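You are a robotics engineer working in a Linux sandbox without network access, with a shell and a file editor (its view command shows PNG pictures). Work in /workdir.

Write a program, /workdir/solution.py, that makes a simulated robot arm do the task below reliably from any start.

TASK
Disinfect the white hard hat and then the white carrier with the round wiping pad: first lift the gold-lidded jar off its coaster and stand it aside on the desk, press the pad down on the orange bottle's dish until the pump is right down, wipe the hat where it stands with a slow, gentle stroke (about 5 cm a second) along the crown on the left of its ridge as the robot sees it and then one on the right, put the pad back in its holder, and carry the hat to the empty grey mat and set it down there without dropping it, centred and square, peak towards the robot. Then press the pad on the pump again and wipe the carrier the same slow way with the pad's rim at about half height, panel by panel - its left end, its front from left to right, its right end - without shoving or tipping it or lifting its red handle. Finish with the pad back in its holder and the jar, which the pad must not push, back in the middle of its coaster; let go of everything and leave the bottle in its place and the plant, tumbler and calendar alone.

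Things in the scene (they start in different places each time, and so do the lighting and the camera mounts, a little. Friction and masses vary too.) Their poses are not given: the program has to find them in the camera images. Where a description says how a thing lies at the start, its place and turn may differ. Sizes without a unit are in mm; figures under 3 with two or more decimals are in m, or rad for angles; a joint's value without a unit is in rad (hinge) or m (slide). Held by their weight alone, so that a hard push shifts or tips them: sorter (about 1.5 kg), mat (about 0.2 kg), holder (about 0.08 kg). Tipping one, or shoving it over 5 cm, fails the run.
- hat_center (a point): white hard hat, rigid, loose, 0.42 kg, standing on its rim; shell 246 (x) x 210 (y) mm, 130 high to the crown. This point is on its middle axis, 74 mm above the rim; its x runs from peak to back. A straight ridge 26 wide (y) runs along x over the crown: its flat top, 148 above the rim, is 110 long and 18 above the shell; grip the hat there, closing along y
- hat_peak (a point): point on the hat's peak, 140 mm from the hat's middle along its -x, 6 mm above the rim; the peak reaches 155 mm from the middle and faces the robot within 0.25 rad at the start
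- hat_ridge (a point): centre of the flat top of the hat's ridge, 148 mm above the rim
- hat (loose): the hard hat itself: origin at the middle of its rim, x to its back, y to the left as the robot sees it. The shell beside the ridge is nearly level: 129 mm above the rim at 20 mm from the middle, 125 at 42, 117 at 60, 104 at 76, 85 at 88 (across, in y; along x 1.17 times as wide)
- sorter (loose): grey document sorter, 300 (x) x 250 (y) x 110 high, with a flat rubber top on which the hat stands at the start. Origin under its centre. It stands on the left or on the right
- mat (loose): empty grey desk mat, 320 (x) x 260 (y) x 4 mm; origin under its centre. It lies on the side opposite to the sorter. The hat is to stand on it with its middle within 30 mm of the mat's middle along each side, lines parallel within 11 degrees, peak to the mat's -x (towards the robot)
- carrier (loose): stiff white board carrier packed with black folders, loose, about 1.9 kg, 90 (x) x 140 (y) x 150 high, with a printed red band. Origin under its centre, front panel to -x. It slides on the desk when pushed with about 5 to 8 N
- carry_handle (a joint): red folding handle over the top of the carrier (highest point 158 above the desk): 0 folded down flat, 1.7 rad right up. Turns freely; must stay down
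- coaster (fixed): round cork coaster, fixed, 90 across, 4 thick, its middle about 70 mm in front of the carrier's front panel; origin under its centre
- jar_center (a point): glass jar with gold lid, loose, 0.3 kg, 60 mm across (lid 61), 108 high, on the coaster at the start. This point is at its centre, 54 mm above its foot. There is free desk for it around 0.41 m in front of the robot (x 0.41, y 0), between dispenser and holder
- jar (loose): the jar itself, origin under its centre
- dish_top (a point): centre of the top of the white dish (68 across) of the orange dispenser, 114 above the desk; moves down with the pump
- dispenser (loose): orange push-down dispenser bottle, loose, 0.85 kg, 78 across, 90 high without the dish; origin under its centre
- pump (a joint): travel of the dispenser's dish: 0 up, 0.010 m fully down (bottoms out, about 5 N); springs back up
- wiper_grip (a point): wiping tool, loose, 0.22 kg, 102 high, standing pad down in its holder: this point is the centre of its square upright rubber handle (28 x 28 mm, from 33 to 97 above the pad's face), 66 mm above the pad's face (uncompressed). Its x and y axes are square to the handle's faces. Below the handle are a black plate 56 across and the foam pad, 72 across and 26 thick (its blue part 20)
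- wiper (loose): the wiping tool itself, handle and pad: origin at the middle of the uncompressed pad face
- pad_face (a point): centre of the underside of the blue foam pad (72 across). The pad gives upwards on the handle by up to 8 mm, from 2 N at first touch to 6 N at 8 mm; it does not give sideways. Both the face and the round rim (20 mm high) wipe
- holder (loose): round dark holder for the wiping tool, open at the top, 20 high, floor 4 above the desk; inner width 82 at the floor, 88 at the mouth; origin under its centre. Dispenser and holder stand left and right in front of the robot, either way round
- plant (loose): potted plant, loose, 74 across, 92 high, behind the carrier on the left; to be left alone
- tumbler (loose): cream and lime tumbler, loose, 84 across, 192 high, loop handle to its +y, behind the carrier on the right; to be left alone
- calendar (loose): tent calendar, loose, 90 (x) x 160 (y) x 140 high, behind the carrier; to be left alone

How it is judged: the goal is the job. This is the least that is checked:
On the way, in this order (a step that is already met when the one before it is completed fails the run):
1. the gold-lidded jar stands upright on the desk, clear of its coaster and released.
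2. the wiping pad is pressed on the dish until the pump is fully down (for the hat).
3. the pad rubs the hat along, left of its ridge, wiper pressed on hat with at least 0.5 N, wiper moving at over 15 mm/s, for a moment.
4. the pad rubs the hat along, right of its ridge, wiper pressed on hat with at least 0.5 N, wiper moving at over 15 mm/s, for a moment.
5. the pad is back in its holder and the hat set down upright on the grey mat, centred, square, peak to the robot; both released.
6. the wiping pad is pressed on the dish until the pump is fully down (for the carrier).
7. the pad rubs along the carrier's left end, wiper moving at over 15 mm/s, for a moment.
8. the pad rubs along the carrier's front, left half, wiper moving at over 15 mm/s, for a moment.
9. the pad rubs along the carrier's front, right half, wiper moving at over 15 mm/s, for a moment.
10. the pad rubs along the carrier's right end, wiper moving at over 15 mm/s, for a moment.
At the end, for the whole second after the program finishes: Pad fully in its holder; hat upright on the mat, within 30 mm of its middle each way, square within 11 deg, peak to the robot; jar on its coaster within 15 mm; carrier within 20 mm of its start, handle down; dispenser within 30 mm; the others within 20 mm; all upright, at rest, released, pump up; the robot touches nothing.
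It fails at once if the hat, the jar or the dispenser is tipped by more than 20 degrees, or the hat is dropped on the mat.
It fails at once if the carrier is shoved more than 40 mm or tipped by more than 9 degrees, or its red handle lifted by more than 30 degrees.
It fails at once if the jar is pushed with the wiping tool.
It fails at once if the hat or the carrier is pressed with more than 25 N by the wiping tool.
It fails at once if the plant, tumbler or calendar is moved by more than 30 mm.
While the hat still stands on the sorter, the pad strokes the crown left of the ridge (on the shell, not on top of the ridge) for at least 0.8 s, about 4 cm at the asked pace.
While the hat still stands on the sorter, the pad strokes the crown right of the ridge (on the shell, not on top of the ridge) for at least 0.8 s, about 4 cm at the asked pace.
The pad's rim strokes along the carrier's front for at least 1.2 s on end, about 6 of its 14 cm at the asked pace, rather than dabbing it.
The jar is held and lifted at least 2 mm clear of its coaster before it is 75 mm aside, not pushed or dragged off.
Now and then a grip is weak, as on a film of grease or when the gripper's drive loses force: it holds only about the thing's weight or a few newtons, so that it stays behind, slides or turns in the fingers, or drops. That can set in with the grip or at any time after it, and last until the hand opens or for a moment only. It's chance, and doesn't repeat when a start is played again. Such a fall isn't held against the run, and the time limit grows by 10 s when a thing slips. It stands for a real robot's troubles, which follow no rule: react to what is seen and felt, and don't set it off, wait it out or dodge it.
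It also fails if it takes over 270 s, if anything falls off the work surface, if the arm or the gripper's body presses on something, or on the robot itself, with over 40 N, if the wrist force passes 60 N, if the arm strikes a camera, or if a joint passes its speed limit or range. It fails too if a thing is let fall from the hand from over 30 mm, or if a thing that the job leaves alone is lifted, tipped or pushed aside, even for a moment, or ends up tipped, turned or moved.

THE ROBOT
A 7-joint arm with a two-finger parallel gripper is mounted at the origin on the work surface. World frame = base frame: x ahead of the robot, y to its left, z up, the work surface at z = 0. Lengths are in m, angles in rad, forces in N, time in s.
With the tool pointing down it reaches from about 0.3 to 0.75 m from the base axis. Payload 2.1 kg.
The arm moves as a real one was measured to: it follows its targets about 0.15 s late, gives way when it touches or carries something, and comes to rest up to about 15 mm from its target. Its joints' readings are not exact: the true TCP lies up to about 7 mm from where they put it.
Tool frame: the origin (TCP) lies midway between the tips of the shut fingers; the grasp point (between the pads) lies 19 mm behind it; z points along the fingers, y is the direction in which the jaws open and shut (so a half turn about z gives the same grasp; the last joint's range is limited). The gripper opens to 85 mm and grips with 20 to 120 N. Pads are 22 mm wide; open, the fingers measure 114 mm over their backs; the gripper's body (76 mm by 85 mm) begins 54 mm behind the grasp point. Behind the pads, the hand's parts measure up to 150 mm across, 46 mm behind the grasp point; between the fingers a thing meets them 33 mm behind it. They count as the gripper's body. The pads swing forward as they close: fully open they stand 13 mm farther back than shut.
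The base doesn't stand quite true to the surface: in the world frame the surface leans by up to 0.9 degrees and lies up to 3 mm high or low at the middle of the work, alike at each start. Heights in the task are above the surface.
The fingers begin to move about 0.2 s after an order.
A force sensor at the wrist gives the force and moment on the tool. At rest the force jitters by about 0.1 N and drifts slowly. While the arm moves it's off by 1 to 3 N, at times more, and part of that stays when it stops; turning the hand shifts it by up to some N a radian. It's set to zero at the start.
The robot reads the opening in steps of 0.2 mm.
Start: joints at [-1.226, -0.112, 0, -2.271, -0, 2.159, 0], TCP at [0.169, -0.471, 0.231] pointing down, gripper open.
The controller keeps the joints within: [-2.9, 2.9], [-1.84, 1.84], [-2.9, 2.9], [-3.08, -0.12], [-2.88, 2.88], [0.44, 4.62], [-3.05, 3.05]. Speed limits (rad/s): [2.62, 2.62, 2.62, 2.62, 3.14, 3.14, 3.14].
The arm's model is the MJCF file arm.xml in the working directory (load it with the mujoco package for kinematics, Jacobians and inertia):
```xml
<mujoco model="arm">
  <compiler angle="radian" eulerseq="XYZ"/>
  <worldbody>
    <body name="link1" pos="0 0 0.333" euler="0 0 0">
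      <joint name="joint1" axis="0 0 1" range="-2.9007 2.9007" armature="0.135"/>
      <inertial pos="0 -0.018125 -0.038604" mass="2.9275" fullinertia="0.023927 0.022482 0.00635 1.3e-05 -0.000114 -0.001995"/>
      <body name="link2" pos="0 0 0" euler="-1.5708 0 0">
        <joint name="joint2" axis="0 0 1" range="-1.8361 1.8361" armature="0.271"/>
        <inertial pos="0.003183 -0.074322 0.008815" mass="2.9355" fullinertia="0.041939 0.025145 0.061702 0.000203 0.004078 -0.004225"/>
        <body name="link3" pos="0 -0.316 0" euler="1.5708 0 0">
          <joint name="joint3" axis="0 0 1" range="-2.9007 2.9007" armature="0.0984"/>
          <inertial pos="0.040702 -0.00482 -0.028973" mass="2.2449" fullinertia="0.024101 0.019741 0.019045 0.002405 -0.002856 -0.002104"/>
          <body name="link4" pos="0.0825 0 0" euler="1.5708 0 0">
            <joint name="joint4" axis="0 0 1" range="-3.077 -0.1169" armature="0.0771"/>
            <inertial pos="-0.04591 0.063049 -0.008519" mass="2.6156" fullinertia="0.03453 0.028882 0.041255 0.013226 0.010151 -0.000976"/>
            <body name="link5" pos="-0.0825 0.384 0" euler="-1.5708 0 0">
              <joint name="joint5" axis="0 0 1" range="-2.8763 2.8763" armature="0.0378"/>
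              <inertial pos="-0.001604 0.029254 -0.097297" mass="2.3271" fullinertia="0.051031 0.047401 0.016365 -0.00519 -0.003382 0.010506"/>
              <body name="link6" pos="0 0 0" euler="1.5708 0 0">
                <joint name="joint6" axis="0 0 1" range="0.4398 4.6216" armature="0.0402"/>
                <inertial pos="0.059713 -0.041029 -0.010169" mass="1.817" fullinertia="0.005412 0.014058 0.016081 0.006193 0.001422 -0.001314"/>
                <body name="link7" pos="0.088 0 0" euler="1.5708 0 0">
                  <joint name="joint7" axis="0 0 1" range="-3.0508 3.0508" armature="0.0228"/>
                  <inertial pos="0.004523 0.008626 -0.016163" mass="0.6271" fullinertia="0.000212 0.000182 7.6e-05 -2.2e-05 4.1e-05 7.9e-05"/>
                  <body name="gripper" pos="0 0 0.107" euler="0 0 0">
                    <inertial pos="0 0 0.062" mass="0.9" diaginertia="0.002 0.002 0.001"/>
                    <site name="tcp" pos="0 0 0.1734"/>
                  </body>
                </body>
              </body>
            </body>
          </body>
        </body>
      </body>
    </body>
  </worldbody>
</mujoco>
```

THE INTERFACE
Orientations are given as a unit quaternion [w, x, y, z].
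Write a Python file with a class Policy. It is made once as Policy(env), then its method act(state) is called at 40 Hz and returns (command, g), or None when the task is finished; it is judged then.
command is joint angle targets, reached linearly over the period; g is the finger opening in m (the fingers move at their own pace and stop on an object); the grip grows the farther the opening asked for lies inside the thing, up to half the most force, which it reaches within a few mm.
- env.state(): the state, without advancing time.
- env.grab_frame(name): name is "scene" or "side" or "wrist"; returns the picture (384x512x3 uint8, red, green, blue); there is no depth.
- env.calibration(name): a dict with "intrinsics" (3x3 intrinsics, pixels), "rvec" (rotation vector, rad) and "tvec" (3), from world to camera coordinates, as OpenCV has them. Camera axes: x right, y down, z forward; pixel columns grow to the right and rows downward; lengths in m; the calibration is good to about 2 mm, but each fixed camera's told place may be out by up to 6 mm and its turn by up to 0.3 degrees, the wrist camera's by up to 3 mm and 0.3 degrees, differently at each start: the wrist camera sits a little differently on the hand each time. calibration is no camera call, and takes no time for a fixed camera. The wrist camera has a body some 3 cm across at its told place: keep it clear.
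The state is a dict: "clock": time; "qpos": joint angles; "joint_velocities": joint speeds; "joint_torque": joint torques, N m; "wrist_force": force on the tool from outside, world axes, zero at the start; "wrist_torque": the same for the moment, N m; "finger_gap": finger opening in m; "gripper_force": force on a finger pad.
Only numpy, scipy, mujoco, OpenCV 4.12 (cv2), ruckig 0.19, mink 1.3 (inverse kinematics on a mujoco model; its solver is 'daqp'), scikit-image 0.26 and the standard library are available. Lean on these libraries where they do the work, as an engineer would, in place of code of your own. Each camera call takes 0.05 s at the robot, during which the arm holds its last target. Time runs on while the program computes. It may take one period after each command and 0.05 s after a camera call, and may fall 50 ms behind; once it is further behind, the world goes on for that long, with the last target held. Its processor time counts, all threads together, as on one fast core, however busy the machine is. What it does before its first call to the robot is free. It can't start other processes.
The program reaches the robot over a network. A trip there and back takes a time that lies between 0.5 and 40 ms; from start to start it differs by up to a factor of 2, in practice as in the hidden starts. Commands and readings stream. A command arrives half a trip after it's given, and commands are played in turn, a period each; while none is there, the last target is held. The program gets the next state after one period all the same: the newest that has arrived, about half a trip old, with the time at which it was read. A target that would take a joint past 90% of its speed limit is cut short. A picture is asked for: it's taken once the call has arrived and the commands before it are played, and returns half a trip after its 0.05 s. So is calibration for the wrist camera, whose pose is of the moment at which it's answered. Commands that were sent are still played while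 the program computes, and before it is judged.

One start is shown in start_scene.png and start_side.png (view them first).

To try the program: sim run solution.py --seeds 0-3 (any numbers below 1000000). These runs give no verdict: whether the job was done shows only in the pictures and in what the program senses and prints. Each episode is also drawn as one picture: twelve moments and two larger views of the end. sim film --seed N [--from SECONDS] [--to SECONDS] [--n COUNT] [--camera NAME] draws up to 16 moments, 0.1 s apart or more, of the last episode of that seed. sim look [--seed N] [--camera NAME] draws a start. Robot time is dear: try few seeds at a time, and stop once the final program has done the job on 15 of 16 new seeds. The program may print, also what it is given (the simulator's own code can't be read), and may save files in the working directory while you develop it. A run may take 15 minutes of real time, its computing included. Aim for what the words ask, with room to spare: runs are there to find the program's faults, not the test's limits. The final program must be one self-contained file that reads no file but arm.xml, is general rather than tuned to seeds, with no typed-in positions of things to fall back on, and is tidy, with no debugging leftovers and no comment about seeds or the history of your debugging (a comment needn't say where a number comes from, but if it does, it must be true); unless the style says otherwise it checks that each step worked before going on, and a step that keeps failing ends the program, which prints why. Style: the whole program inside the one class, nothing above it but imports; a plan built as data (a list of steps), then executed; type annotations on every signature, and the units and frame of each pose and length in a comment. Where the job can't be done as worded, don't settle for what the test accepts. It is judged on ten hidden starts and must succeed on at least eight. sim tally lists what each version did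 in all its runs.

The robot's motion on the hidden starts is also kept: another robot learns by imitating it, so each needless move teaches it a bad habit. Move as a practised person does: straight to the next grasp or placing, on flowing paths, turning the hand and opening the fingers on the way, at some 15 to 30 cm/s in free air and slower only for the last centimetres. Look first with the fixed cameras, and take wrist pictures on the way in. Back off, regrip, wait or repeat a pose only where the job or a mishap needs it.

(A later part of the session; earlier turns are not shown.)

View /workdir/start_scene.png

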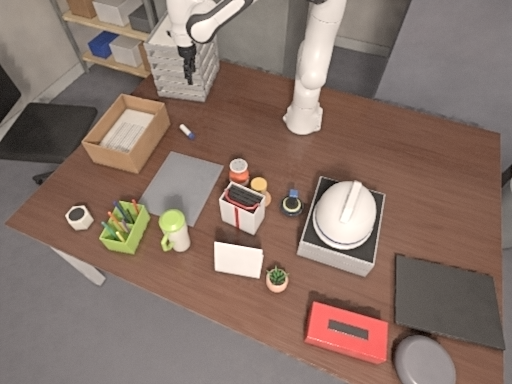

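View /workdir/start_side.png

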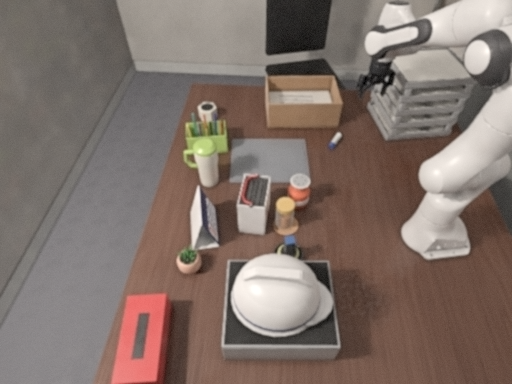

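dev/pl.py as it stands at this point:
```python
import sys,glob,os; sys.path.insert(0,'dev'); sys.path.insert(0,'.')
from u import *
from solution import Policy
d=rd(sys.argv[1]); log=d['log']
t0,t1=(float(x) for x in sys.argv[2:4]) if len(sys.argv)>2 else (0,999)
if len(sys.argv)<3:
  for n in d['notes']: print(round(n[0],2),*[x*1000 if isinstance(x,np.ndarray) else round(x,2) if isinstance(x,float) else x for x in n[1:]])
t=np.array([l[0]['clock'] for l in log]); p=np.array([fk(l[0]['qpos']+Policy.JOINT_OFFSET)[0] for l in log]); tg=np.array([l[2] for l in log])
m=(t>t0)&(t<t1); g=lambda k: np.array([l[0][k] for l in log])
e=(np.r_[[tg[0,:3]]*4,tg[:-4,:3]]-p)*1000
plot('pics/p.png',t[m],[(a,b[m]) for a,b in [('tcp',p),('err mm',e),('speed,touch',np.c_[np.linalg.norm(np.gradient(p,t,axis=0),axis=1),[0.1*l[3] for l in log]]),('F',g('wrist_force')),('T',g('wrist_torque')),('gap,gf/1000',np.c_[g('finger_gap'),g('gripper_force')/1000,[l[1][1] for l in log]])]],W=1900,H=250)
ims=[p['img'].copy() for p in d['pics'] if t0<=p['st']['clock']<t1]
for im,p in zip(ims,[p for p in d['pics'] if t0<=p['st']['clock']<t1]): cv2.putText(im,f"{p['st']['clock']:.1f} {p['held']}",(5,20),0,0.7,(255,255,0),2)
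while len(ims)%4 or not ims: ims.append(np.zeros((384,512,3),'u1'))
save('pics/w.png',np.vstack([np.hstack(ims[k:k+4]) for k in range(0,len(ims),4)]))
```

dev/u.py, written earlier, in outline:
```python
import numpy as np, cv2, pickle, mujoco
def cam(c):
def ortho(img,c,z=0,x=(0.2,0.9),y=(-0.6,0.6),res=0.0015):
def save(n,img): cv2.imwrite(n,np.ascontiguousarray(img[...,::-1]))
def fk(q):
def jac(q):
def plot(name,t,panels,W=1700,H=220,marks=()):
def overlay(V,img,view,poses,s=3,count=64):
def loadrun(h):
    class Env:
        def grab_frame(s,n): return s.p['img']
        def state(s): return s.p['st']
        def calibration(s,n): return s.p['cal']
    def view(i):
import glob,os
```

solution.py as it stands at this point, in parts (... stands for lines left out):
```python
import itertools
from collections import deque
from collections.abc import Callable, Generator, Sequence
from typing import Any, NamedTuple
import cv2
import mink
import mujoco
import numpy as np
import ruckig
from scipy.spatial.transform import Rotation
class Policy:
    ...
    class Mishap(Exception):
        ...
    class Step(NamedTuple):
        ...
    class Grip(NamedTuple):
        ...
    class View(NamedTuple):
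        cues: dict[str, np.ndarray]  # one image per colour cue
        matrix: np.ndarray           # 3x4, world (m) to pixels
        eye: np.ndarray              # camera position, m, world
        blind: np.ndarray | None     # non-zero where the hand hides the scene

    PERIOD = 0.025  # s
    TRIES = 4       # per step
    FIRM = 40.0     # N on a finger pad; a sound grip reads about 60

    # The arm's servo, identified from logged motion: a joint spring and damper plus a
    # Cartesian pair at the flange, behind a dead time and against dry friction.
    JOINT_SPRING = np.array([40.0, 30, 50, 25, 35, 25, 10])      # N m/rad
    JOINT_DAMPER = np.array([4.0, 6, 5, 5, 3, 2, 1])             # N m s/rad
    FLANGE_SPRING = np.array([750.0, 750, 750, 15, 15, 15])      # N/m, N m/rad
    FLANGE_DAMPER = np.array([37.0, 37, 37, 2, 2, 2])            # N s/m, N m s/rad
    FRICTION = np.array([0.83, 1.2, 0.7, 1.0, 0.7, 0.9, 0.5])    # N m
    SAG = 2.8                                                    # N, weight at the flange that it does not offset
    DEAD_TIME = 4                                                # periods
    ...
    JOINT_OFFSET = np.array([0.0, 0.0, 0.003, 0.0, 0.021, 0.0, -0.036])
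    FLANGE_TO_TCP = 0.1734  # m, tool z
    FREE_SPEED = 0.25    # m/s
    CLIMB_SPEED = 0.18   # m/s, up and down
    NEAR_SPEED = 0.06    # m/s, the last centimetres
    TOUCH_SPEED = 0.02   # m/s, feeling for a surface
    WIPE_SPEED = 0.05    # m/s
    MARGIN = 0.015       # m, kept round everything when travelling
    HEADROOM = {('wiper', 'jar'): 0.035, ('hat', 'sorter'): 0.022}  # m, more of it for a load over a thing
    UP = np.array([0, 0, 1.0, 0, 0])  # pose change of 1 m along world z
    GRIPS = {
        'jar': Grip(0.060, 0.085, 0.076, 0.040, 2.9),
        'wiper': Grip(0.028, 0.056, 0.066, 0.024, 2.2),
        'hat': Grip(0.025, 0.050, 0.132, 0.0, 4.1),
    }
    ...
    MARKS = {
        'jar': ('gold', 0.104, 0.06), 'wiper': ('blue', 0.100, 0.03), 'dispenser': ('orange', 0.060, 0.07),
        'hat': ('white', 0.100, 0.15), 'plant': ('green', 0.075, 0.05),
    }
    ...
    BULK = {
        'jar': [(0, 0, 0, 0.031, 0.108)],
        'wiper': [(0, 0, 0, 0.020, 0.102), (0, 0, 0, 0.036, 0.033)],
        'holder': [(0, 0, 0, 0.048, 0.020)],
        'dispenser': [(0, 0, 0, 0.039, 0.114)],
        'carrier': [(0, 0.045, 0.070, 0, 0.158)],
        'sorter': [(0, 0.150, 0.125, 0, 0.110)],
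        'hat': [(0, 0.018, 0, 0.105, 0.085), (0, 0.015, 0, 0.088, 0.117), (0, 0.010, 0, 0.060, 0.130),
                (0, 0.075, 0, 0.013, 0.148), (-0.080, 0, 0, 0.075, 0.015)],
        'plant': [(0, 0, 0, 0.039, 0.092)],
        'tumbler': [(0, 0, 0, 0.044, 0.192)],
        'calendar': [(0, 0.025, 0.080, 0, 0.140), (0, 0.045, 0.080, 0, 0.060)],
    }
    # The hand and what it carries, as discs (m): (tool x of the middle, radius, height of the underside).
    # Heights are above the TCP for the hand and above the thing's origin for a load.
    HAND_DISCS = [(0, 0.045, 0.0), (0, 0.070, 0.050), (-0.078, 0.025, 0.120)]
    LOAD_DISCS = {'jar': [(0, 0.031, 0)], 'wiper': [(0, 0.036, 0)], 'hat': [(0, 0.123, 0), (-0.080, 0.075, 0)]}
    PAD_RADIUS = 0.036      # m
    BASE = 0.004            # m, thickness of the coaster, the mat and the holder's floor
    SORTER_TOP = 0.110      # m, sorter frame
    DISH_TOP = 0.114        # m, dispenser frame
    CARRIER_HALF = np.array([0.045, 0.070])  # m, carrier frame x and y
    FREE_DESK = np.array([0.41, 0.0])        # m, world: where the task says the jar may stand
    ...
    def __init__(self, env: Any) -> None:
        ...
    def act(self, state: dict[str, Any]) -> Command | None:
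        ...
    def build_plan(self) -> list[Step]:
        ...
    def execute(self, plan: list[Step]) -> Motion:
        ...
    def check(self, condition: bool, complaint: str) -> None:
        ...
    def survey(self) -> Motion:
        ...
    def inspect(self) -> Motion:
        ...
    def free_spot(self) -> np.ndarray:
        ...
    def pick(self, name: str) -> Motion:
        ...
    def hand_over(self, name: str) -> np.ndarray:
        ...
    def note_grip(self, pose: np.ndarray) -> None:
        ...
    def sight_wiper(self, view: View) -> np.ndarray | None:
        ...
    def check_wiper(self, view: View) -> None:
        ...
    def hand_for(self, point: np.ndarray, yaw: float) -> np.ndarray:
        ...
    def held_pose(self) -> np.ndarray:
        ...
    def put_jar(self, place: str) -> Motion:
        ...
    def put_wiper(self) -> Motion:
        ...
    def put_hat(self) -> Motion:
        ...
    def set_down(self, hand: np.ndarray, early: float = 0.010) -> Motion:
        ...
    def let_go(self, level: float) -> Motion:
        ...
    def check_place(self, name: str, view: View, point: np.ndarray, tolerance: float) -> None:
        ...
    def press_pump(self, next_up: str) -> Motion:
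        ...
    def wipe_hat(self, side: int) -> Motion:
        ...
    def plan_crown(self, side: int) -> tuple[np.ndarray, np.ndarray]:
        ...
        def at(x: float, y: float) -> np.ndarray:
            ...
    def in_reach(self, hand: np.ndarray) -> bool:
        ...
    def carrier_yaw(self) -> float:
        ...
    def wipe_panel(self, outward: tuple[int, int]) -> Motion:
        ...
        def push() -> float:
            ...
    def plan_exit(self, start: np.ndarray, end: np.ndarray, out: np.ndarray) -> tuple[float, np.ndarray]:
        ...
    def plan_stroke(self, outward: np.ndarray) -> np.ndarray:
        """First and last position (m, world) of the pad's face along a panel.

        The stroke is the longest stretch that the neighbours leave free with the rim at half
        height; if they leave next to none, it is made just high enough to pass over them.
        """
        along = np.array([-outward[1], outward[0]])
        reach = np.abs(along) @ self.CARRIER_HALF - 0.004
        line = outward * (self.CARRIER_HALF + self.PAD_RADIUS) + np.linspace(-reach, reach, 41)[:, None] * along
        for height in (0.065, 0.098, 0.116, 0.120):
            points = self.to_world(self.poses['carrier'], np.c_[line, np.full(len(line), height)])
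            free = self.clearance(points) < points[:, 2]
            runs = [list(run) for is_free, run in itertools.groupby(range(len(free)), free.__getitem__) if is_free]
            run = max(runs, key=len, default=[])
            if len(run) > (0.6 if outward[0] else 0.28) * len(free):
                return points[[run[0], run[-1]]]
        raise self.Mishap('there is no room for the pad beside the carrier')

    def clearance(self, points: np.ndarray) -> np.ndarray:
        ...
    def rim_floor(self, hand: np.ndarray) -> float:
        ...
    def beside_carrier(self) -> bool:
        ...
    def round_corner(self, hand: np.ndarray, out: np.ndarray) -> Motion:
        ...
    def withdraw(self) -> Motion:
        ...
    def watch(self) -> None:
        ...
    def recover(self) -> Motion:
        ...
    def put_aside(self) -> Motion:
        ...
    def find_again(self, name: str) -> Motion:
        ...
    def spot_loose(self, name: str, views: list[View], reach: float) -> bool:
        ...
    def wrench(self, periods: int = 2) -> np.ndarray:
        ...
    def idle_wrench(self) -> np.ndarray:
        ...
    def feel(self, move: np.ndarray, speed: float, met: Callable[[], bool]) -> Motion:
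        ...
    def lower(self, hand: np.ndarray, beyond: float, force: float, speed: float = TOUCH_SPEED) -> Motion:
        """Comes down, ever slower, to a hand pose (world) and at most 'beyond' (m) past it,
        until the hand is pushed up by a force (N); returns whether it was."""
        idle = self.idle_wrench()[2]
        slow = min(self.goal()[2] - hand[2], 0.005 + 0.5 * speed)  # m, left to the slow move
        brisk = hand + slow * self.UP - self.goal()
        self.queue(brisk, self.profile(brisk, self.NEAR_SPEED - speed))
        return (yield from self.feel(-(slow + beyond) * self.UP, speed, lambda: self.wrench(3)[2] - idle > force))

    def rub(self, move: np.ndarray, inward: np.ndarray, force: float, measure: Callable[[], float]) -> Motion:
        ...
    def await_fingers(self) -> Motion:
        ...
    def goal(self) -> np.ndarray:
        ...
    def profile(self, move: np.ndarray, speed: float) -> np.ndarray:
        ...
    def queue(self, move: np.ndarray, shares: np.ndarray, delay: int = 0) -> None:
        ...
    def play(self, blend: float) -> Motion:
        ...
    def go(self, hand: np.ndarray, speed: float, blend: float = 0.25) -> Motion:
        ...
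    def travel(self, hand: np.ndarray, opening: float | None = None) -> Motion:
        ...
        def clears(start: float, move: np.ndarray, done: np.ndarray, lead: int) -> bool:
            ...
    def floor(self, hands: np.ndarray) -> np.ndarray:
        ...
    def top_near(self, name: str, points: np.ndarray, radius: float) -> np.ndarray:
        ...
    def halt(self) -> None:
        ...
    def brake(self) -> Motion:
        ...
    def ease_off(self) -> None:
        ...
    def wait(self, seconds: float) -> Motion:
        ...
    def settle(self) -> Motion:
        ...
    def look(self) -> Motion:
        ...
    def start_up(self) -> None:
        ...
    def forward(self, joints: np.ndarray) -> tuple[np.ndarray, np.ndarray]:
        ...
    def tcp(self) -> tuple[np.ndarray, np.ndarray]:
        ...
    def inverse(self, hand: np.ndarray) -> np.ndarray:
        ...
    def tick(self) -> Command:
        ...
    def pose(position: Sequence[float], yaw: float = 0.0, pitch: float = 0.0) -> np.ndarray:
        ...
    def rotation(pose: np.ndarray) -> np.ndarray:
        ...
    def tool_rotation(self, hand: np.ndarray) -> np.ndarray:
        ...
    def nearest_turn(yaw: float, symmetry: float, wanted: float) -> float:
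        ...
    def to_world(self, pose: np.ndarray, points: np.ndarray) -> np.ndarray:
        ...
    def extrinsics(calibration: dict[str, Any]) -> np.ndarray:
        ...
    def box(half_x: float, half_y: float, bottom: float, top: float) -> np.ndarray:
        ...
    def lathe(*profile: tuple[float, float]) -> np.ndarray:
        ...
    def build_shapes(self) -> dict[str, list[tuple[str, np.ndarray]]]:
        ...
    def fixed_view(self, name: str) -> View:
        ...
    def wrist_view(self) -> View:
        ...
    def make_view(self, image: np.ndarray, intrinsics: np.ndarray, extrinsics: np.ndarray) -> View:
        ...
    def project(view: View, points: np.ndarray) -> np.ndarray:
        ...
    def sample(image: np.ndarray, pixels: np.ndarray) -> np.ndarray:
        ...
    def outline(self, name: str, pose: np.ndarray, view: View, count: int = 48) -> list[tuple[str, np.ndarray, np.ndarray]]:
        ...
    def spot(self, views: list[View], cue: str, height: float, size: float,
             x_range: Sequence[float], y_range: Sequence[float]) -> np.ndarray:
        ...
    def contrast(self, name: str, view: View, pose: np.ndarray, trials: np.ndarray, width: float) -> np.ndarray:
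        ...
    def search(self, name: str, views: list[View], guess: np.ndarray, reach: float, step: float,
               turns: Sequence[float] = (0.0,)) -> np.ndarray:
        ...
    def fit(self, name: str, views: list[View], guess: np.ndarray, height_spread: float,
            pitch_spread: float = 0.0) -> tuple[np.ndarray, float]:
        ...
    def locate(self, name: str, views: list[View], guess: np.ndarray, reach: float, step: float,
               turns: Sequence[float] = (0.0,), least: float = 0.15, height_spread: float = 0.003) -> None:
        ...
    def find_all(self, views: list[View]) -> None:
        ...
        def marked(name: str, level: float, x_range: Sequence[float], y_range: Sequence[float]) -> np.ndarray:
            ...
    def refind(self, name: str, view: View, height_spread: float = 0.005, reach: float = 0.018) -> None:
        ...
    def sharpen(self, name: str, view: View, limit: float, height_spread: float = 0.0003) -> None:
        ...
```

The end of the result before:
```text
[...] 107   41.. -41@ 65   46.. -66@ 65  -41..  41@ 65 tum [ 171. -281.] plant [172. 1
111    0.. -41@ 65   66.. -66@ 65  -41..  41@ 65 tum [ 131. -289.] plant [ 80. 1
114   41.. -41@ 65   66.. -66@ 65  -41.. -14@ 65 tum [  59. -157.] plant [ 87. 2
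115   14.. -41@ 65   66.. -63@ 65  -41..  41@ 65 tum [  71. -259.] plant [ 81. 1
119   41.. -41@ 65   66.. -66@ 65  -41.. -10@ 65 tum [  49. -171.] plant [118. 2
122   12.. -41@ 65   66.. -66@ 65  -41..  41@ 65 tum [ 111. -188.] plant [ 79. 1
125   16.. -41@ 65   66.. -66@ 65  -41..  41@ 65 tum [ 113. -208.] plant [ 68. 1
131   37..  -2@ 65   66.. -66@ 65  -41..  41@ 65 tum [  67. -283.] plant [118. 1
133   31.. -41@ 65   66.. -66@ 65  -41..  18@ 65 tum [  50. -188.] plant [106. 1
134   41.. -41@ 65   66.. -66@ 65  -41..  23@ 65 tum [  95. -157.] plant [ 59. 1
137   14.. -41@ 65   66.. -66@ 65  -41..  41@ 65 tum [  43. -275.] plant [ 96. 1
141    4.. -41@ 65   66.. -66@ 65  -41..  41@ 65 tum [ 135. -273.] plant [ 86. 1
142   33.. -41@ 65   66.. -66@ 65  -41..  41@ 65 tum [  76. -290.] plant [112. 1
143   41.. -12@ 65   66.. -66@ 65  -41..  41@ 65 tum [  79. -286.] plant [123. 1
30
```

```bash
cd /workdir && sed -i "s/'tumbler': \[(0, 0, 0, 0.044, 0.192)\]/'tumbler': [(0, 0, 0, 0.042, 0.192)]/; s/(0.6 if outward\[0\] else 0.28)/(0.6 if outward[0] else 0.2)/" solution.py && cat > dev/fault.txt <<'E'

_Logged = Policy
class Policy(_Logged):
    # (step, condition, finger opening, duration or None = until the hand opens)
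    def act(s, st):
        if not hasattr(s,'_todo'): s._todo=list(FAULTS); s._on=None
        r=super().act(st)
        if r is None: return r
        t=st['clock']
        if s._on is None and s._todo and s.held and _todo_ok(s,s._todo[0]):
            f=s._todo.pop(0); s._on=(f[2],t+(f[3] or 999)); print('inject',round(t,1),f[0])
        if s._on:
            if t>s._on[1] or (s.held is None and s.opening>st['finger_gap']): s._on=None
            else: return r[0],s._on[0]
        return r
def _todo_ok(s,f): return f[1](s) and (f[0] in s._step or f[0]=='any')
E
cat > dev/f1.txt <<'E'
FAULTS=[('jar aside',lambda s:s.touching and s.held_pose()[2]<0.03 and s.parting,0.066,0.25),
 ('hat left',lambda s:abs(s.press[2])>0.5,0.0278,None),
 ('any',lambda s:s.held=='hat',0.0250,None),
 ("front",lambda s:s.touching and s.held_pose()[1]<0.0,0.0292,0.10)]
E
cat solution.py dev/harness.txt dev/fault.txt dev/f1.txt > dev/fault.py; sim run dev/fault.py --seeds 114 | tee -a data/runs.txt
```

```text
seed 114: ran (81.55 s, 0.19 s of it while the program computed)
  peaks (forces smoothed over 0.04 s; joint_speed as a share of its limit): {'wrist_N': 16.7, 'joint_speed': 0.41}
  printed:
    log 3831_17308
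    inject 6.9 jar aside
    14.1 s, press the pump for the hat: the grip on the wiper has gone weak
    inject 25.7 hat left
    inject 40.8 any
    41.3 s, carry the hat to the mat: the grip on the hat has gone weak
    inject 64.0 front
seed 114 drawn, picture: /workdir/pics/film_80_114.png
1 run
```

```bash
cd /workdir && python dev/pl.py 3831_17308 | grep -v ' fit ' | head -70; python dev/ev.py 3831_17308; python dev/pl.py 3831_17308 5 46
```

View /workdir/pics/p.png

```text
0.0 find everything
0.0 ok the jar is not to be seen
0.0 ok the wiper is not to be seen
0.0 ok the dispenser is not to be seen
0.0 ok the carrier is not to be seen
0.0 ok the hat is not to be seen
0.0 ok the sorter is not to be seen
0.0 ok the mat is not to be seen
0.0 ok the calendar is not to be seen
0.0 ok the tumbler is not to be seen
0.29 look closer from above the jar
3.08 ok the dispenser is not to be seen
3.08 ok the carrier is not to be seen
3.08 ok the jar is not to be seen
3.08 ok the wiper is not to be seen
3.08 ok the dispenser is not to be seen
3.08 ok the carrier is not to be seen
3.08 ok the jar is not to be seen
3.08 ok the wiper is not to be seen
5.12 ok the fingers did not close on the jar
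5.53 stand the jar aside
7.53 ok the jar has caught on something
7.96 ok the jar is not to be seen
7.96 ok the jar is off its place by [-0.001  0.    -0.   ] m
10.28 ok the fingers did not close on the wiper
10.92 ok the wiper is not to be seen in the hand
10.92 ok the wiper has slipped in the fingers (0.002 m, -0.01 rad)
10.92 press the pump for the hat
14.09 FAIL the grip on the wiper has gone weak
19.16 ok the fingers did not close on the wiper
19.79 ok the wiper is not to be seen in the hand
19.79 ok the wiper has slipped in the fingers (0.002 m, -0.02 rad)
19.79 press the pump for the hat
23.04 ok the pump did not bottom out (depth 0.014 m)
23.04 wipe the hat left of its ridge
24.62 ok the wiper is not to be seen in the hand
24.62 ok the wiper has slipped in the fingers (-0.004 m, -0.02 rad)
24.62 ok the hat is not to be seen
25.5 ok the pad did not meet the crown
25.5 ok the pad gives way
25.52 ok the pad gives way
25.55 ok the pad gives way
25.57 ok the pad gives way
25.6 ok the pad gives way
25.62 ok the pad gives way
25.65 ok the pad gives way
25.68 ok the pad gives way
25.7 ok the pad gives way
25.73 ok the pad gives way
25.75 ok the pad gives way
25.77 ok the pad gives way
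25.8 ok the pad gives way
25.82 ok the pad gives way
25.85 ok the pad gives way
25.88 ok the pad gives way
25.9 ok the pad gives way
25.93 ok the pad gives way
25.95 ok the pad gives way
25.98 ok the pad gives way
26.0 ok the pad gives way
26.02 ok the pad gives way
26.05 ok the pad gives way
26.07 ok the pad gives way
26.1 ok the pad gives way
26.12 ok the pad gives way
26.15 ok the pad gives way
26.18 ok the pad gives way
26.2 ok the pad gives way
26.23 ok the pad gives way
26.25 ok the pad gives way
3831_17308 80s 1.8s[2.0-3.6] 1.8s[2.2-4.0] 1.7s[1.6-2.4] 2.7s[1.3-2.5] 0.6s[1.7-2.5] weak [ 7.125 64.333] [' 0.014', ' 0.019'] 
      {carr: 0.1, disp: 0.8, sort: 1.5, mat: 0.2, cale: 0.1, tumb: 0.4, hold: 0.9} 
      wiper [-0.001 -0.     0.001] hat [ 0.005 -0.003 -0.001] wiper [-0.    -0.     0.001] jar [ 0.001 -0.     0.   ]
```

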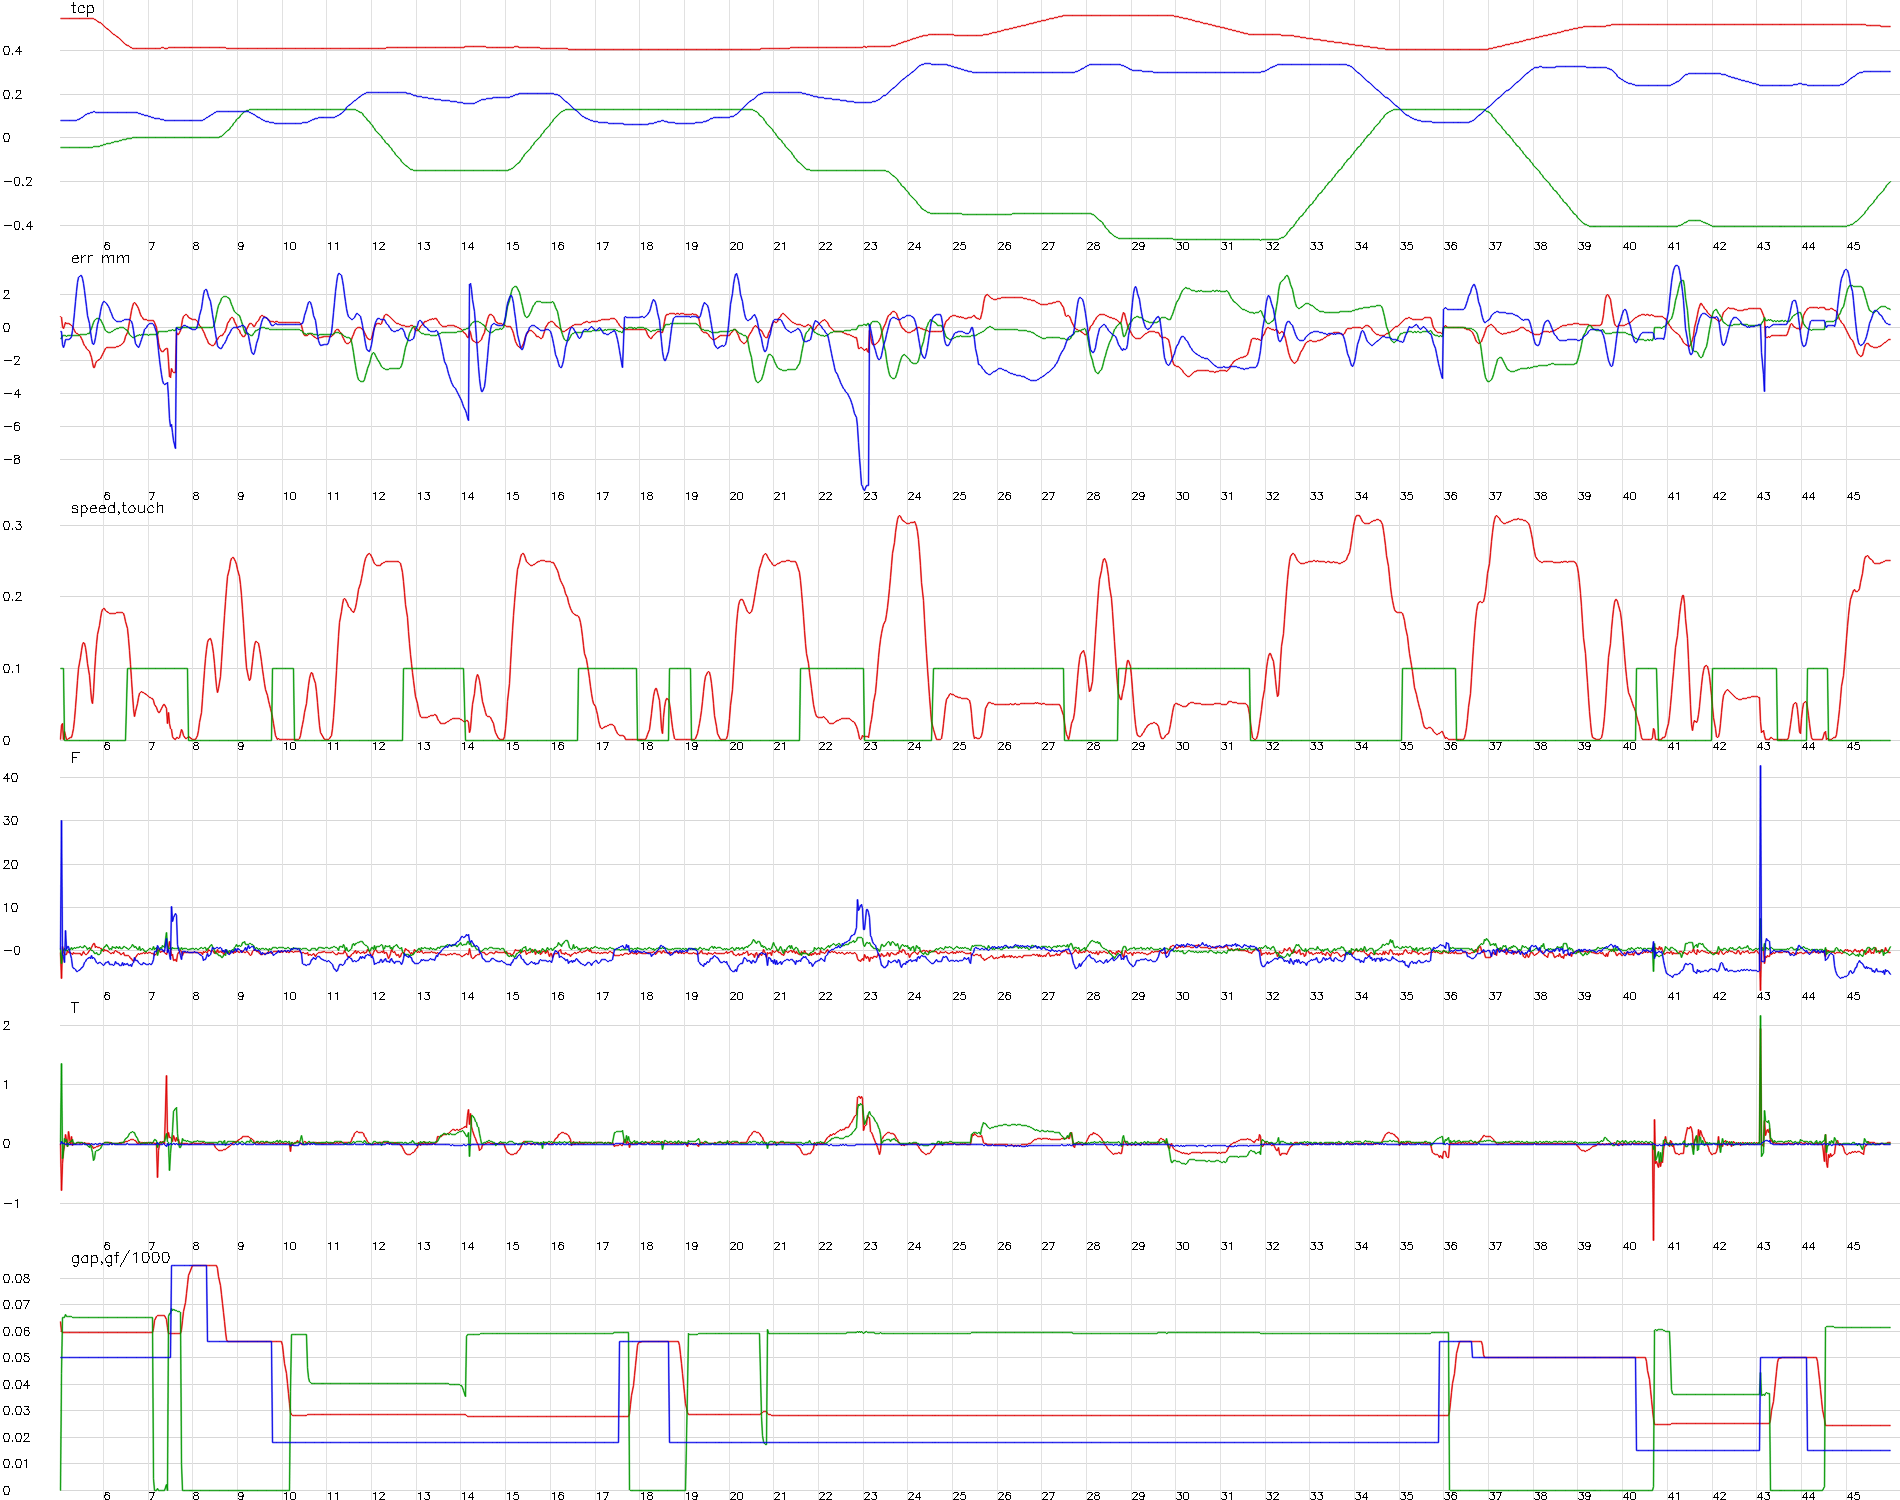

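```bash
cd /workdir && python - <<'E'
import sys; sys.path.insert(0,'dev')
from u import *
for f in sorted(glob.glob('data/r_*.pkl'),key=os.path.getmtime)[2:]:
    L=rd(f)['log']; gf=np.array([l[0]['gripper_force'] for l in L]); h=np.array([str(l[4]) for l in L]); print([np.percentile(gf[h==n],[0,10,50]).round().tolist() for n in ('jar','wiper','hat')])
s=open('solution.py').read()
def rep(a,b):
    global s
    assert s.count(a)==1,(s.count(a),a)
    s=s.replace(a,b)
rep("FIRM = 40.0","FIRM = 50.0")
rep("""        slow = min(self.goal()[2] - hand[2], 0.005 + 0.5 * speed)  # m, left to the slow move
        brisk = hand + slow * self.UP - self.goal()
        self.queue(brisk, self.profile(brisk, self.NEAR_SPEED - speed))
        return (yield from self.feel(-(slow + beyond) * self.UP, speed, lambda: self.wrench(3)[2] - idle > force))
""","""        drop = self.goal()[2] - hand[2]  # m
        # A brisk move is laid over the slow one and ends a few millimetres above the pose.
        slow = drop - max(drop - 0.006 - 0.15 * speed, 0.0) * (1 - speed / self.NEAR_SPEED)  # m
        brisk = hand + slow * self.UP - self.goal()
        self.queue(brisk, self.profile(brisk, self.NEAR_SPEED - speed))
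        return (yield from self.feel(-(slow + beyond) * self.UP, speed, lambda: self.wrench(3)[2] - idle > force))
""")
open('solution.py','w').write(s)
E
cat > dev/f2.txt <<'E'
FAULTS=[('pump for the hat',lambda s:s.touching and s.held_pose()[2]<0.135,0.034,0.2),
 ('carry the hat',lambda s:s.held_pose()[2]>0.118,0.034,0.25),
 ("front",lambda s:s.touching and s.held_pose()[1]<s.poses['carrier'][1],0.0305,0.15),
 ('coaster',lambda s:s.held=='jar' and np.linalg.norm((s.target-s.poses['jar'])[:2])>0.008,0.068,0.3)]
E
cat solution.py dev/harness.txt dev/fault.txt dev/f2.txt > dev/fault.py; sim run dev/fault.py --seeds 0 | tee -a data/runs.txt
```

```text
[[65.0, 65.0, 65.0], [59.0, 59.0, 59.0], [64.0, 64.0, 64.0]]
[[65.0, 65.0, 65.0], [59.0, 59.0, 59.0], [60.0, 60.0, 60.0]]
[[66.0, 66.0, 66.0], [59.0, 59.0, 59.0], [62.0, 62.0, 62.0]]
[[65.0, 65.0, 66.0], [18.0, 59.0, 59.0], [62.0, 62.0, 62.0]]
[[66.0, 66.0, 66.0], [59.0, 59.0, 59.0], [61.0, 61.0, 61.0]]
[[65.0, 65.0, 65.0], [58.0, 59.0, 59.0], [62.0, 62.0, 62.0]]
[[27.0, 28.0, 66.0], [59.0, 59.0, 59.0], [0.0, 62.0, 62.0]]
[[65.0, 65.0, 67.0], [59.0, 59.0, 59.0], [64.0, 64.0, 64.0]]
[[65.0, 65.0, 66.0], [59.0, 59.0, 59.0], [60.0, 60.0, 60.0]]
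[[66.0, 66.0, 66.0], [59.0, 59.0, 59.0], [60.0, 60.0, 61.0]]
[[65.0, 65.0, 66.0], [59.0, 59.0, 59.0], [61.0, 61.0, 61.0]]
[[0.0, 65.0, 66.0], [17.0, 59.0, 59.0], [36.0, 36.0, 61.0]]
seed 0: ran (99.22 s, 0.25 s of it while the program computed)
  peaks (forces smoothed over 0.04 s; joint_speed as a share of its limit): {'wrist_N': 10.45, 'joint_speed': 0.47}
  printed:
    log 7912_17427
    inject 13.1 pump for the hat
    13.6 s, press the pump for the hat: the grip on the wiper has gone weak
    inject 40.1 carry the hat
    40.7 s, carry the hat to the mat: the hat has slipped out of the fingers
    inject 65.8 front
    66.2 s, wipe the carrier's front: the grip on the wiper has gone weak
    66.3 s, wipe the carrier's front: the wiper has slipped out of the fingers
    inject 89.2 coaster
    89.8 s, put the jar back on its coaster: the jar has slipped out of the fingers
seed 0 drawn, picture: /workdir/pics/film_81_0.png
1 run
```

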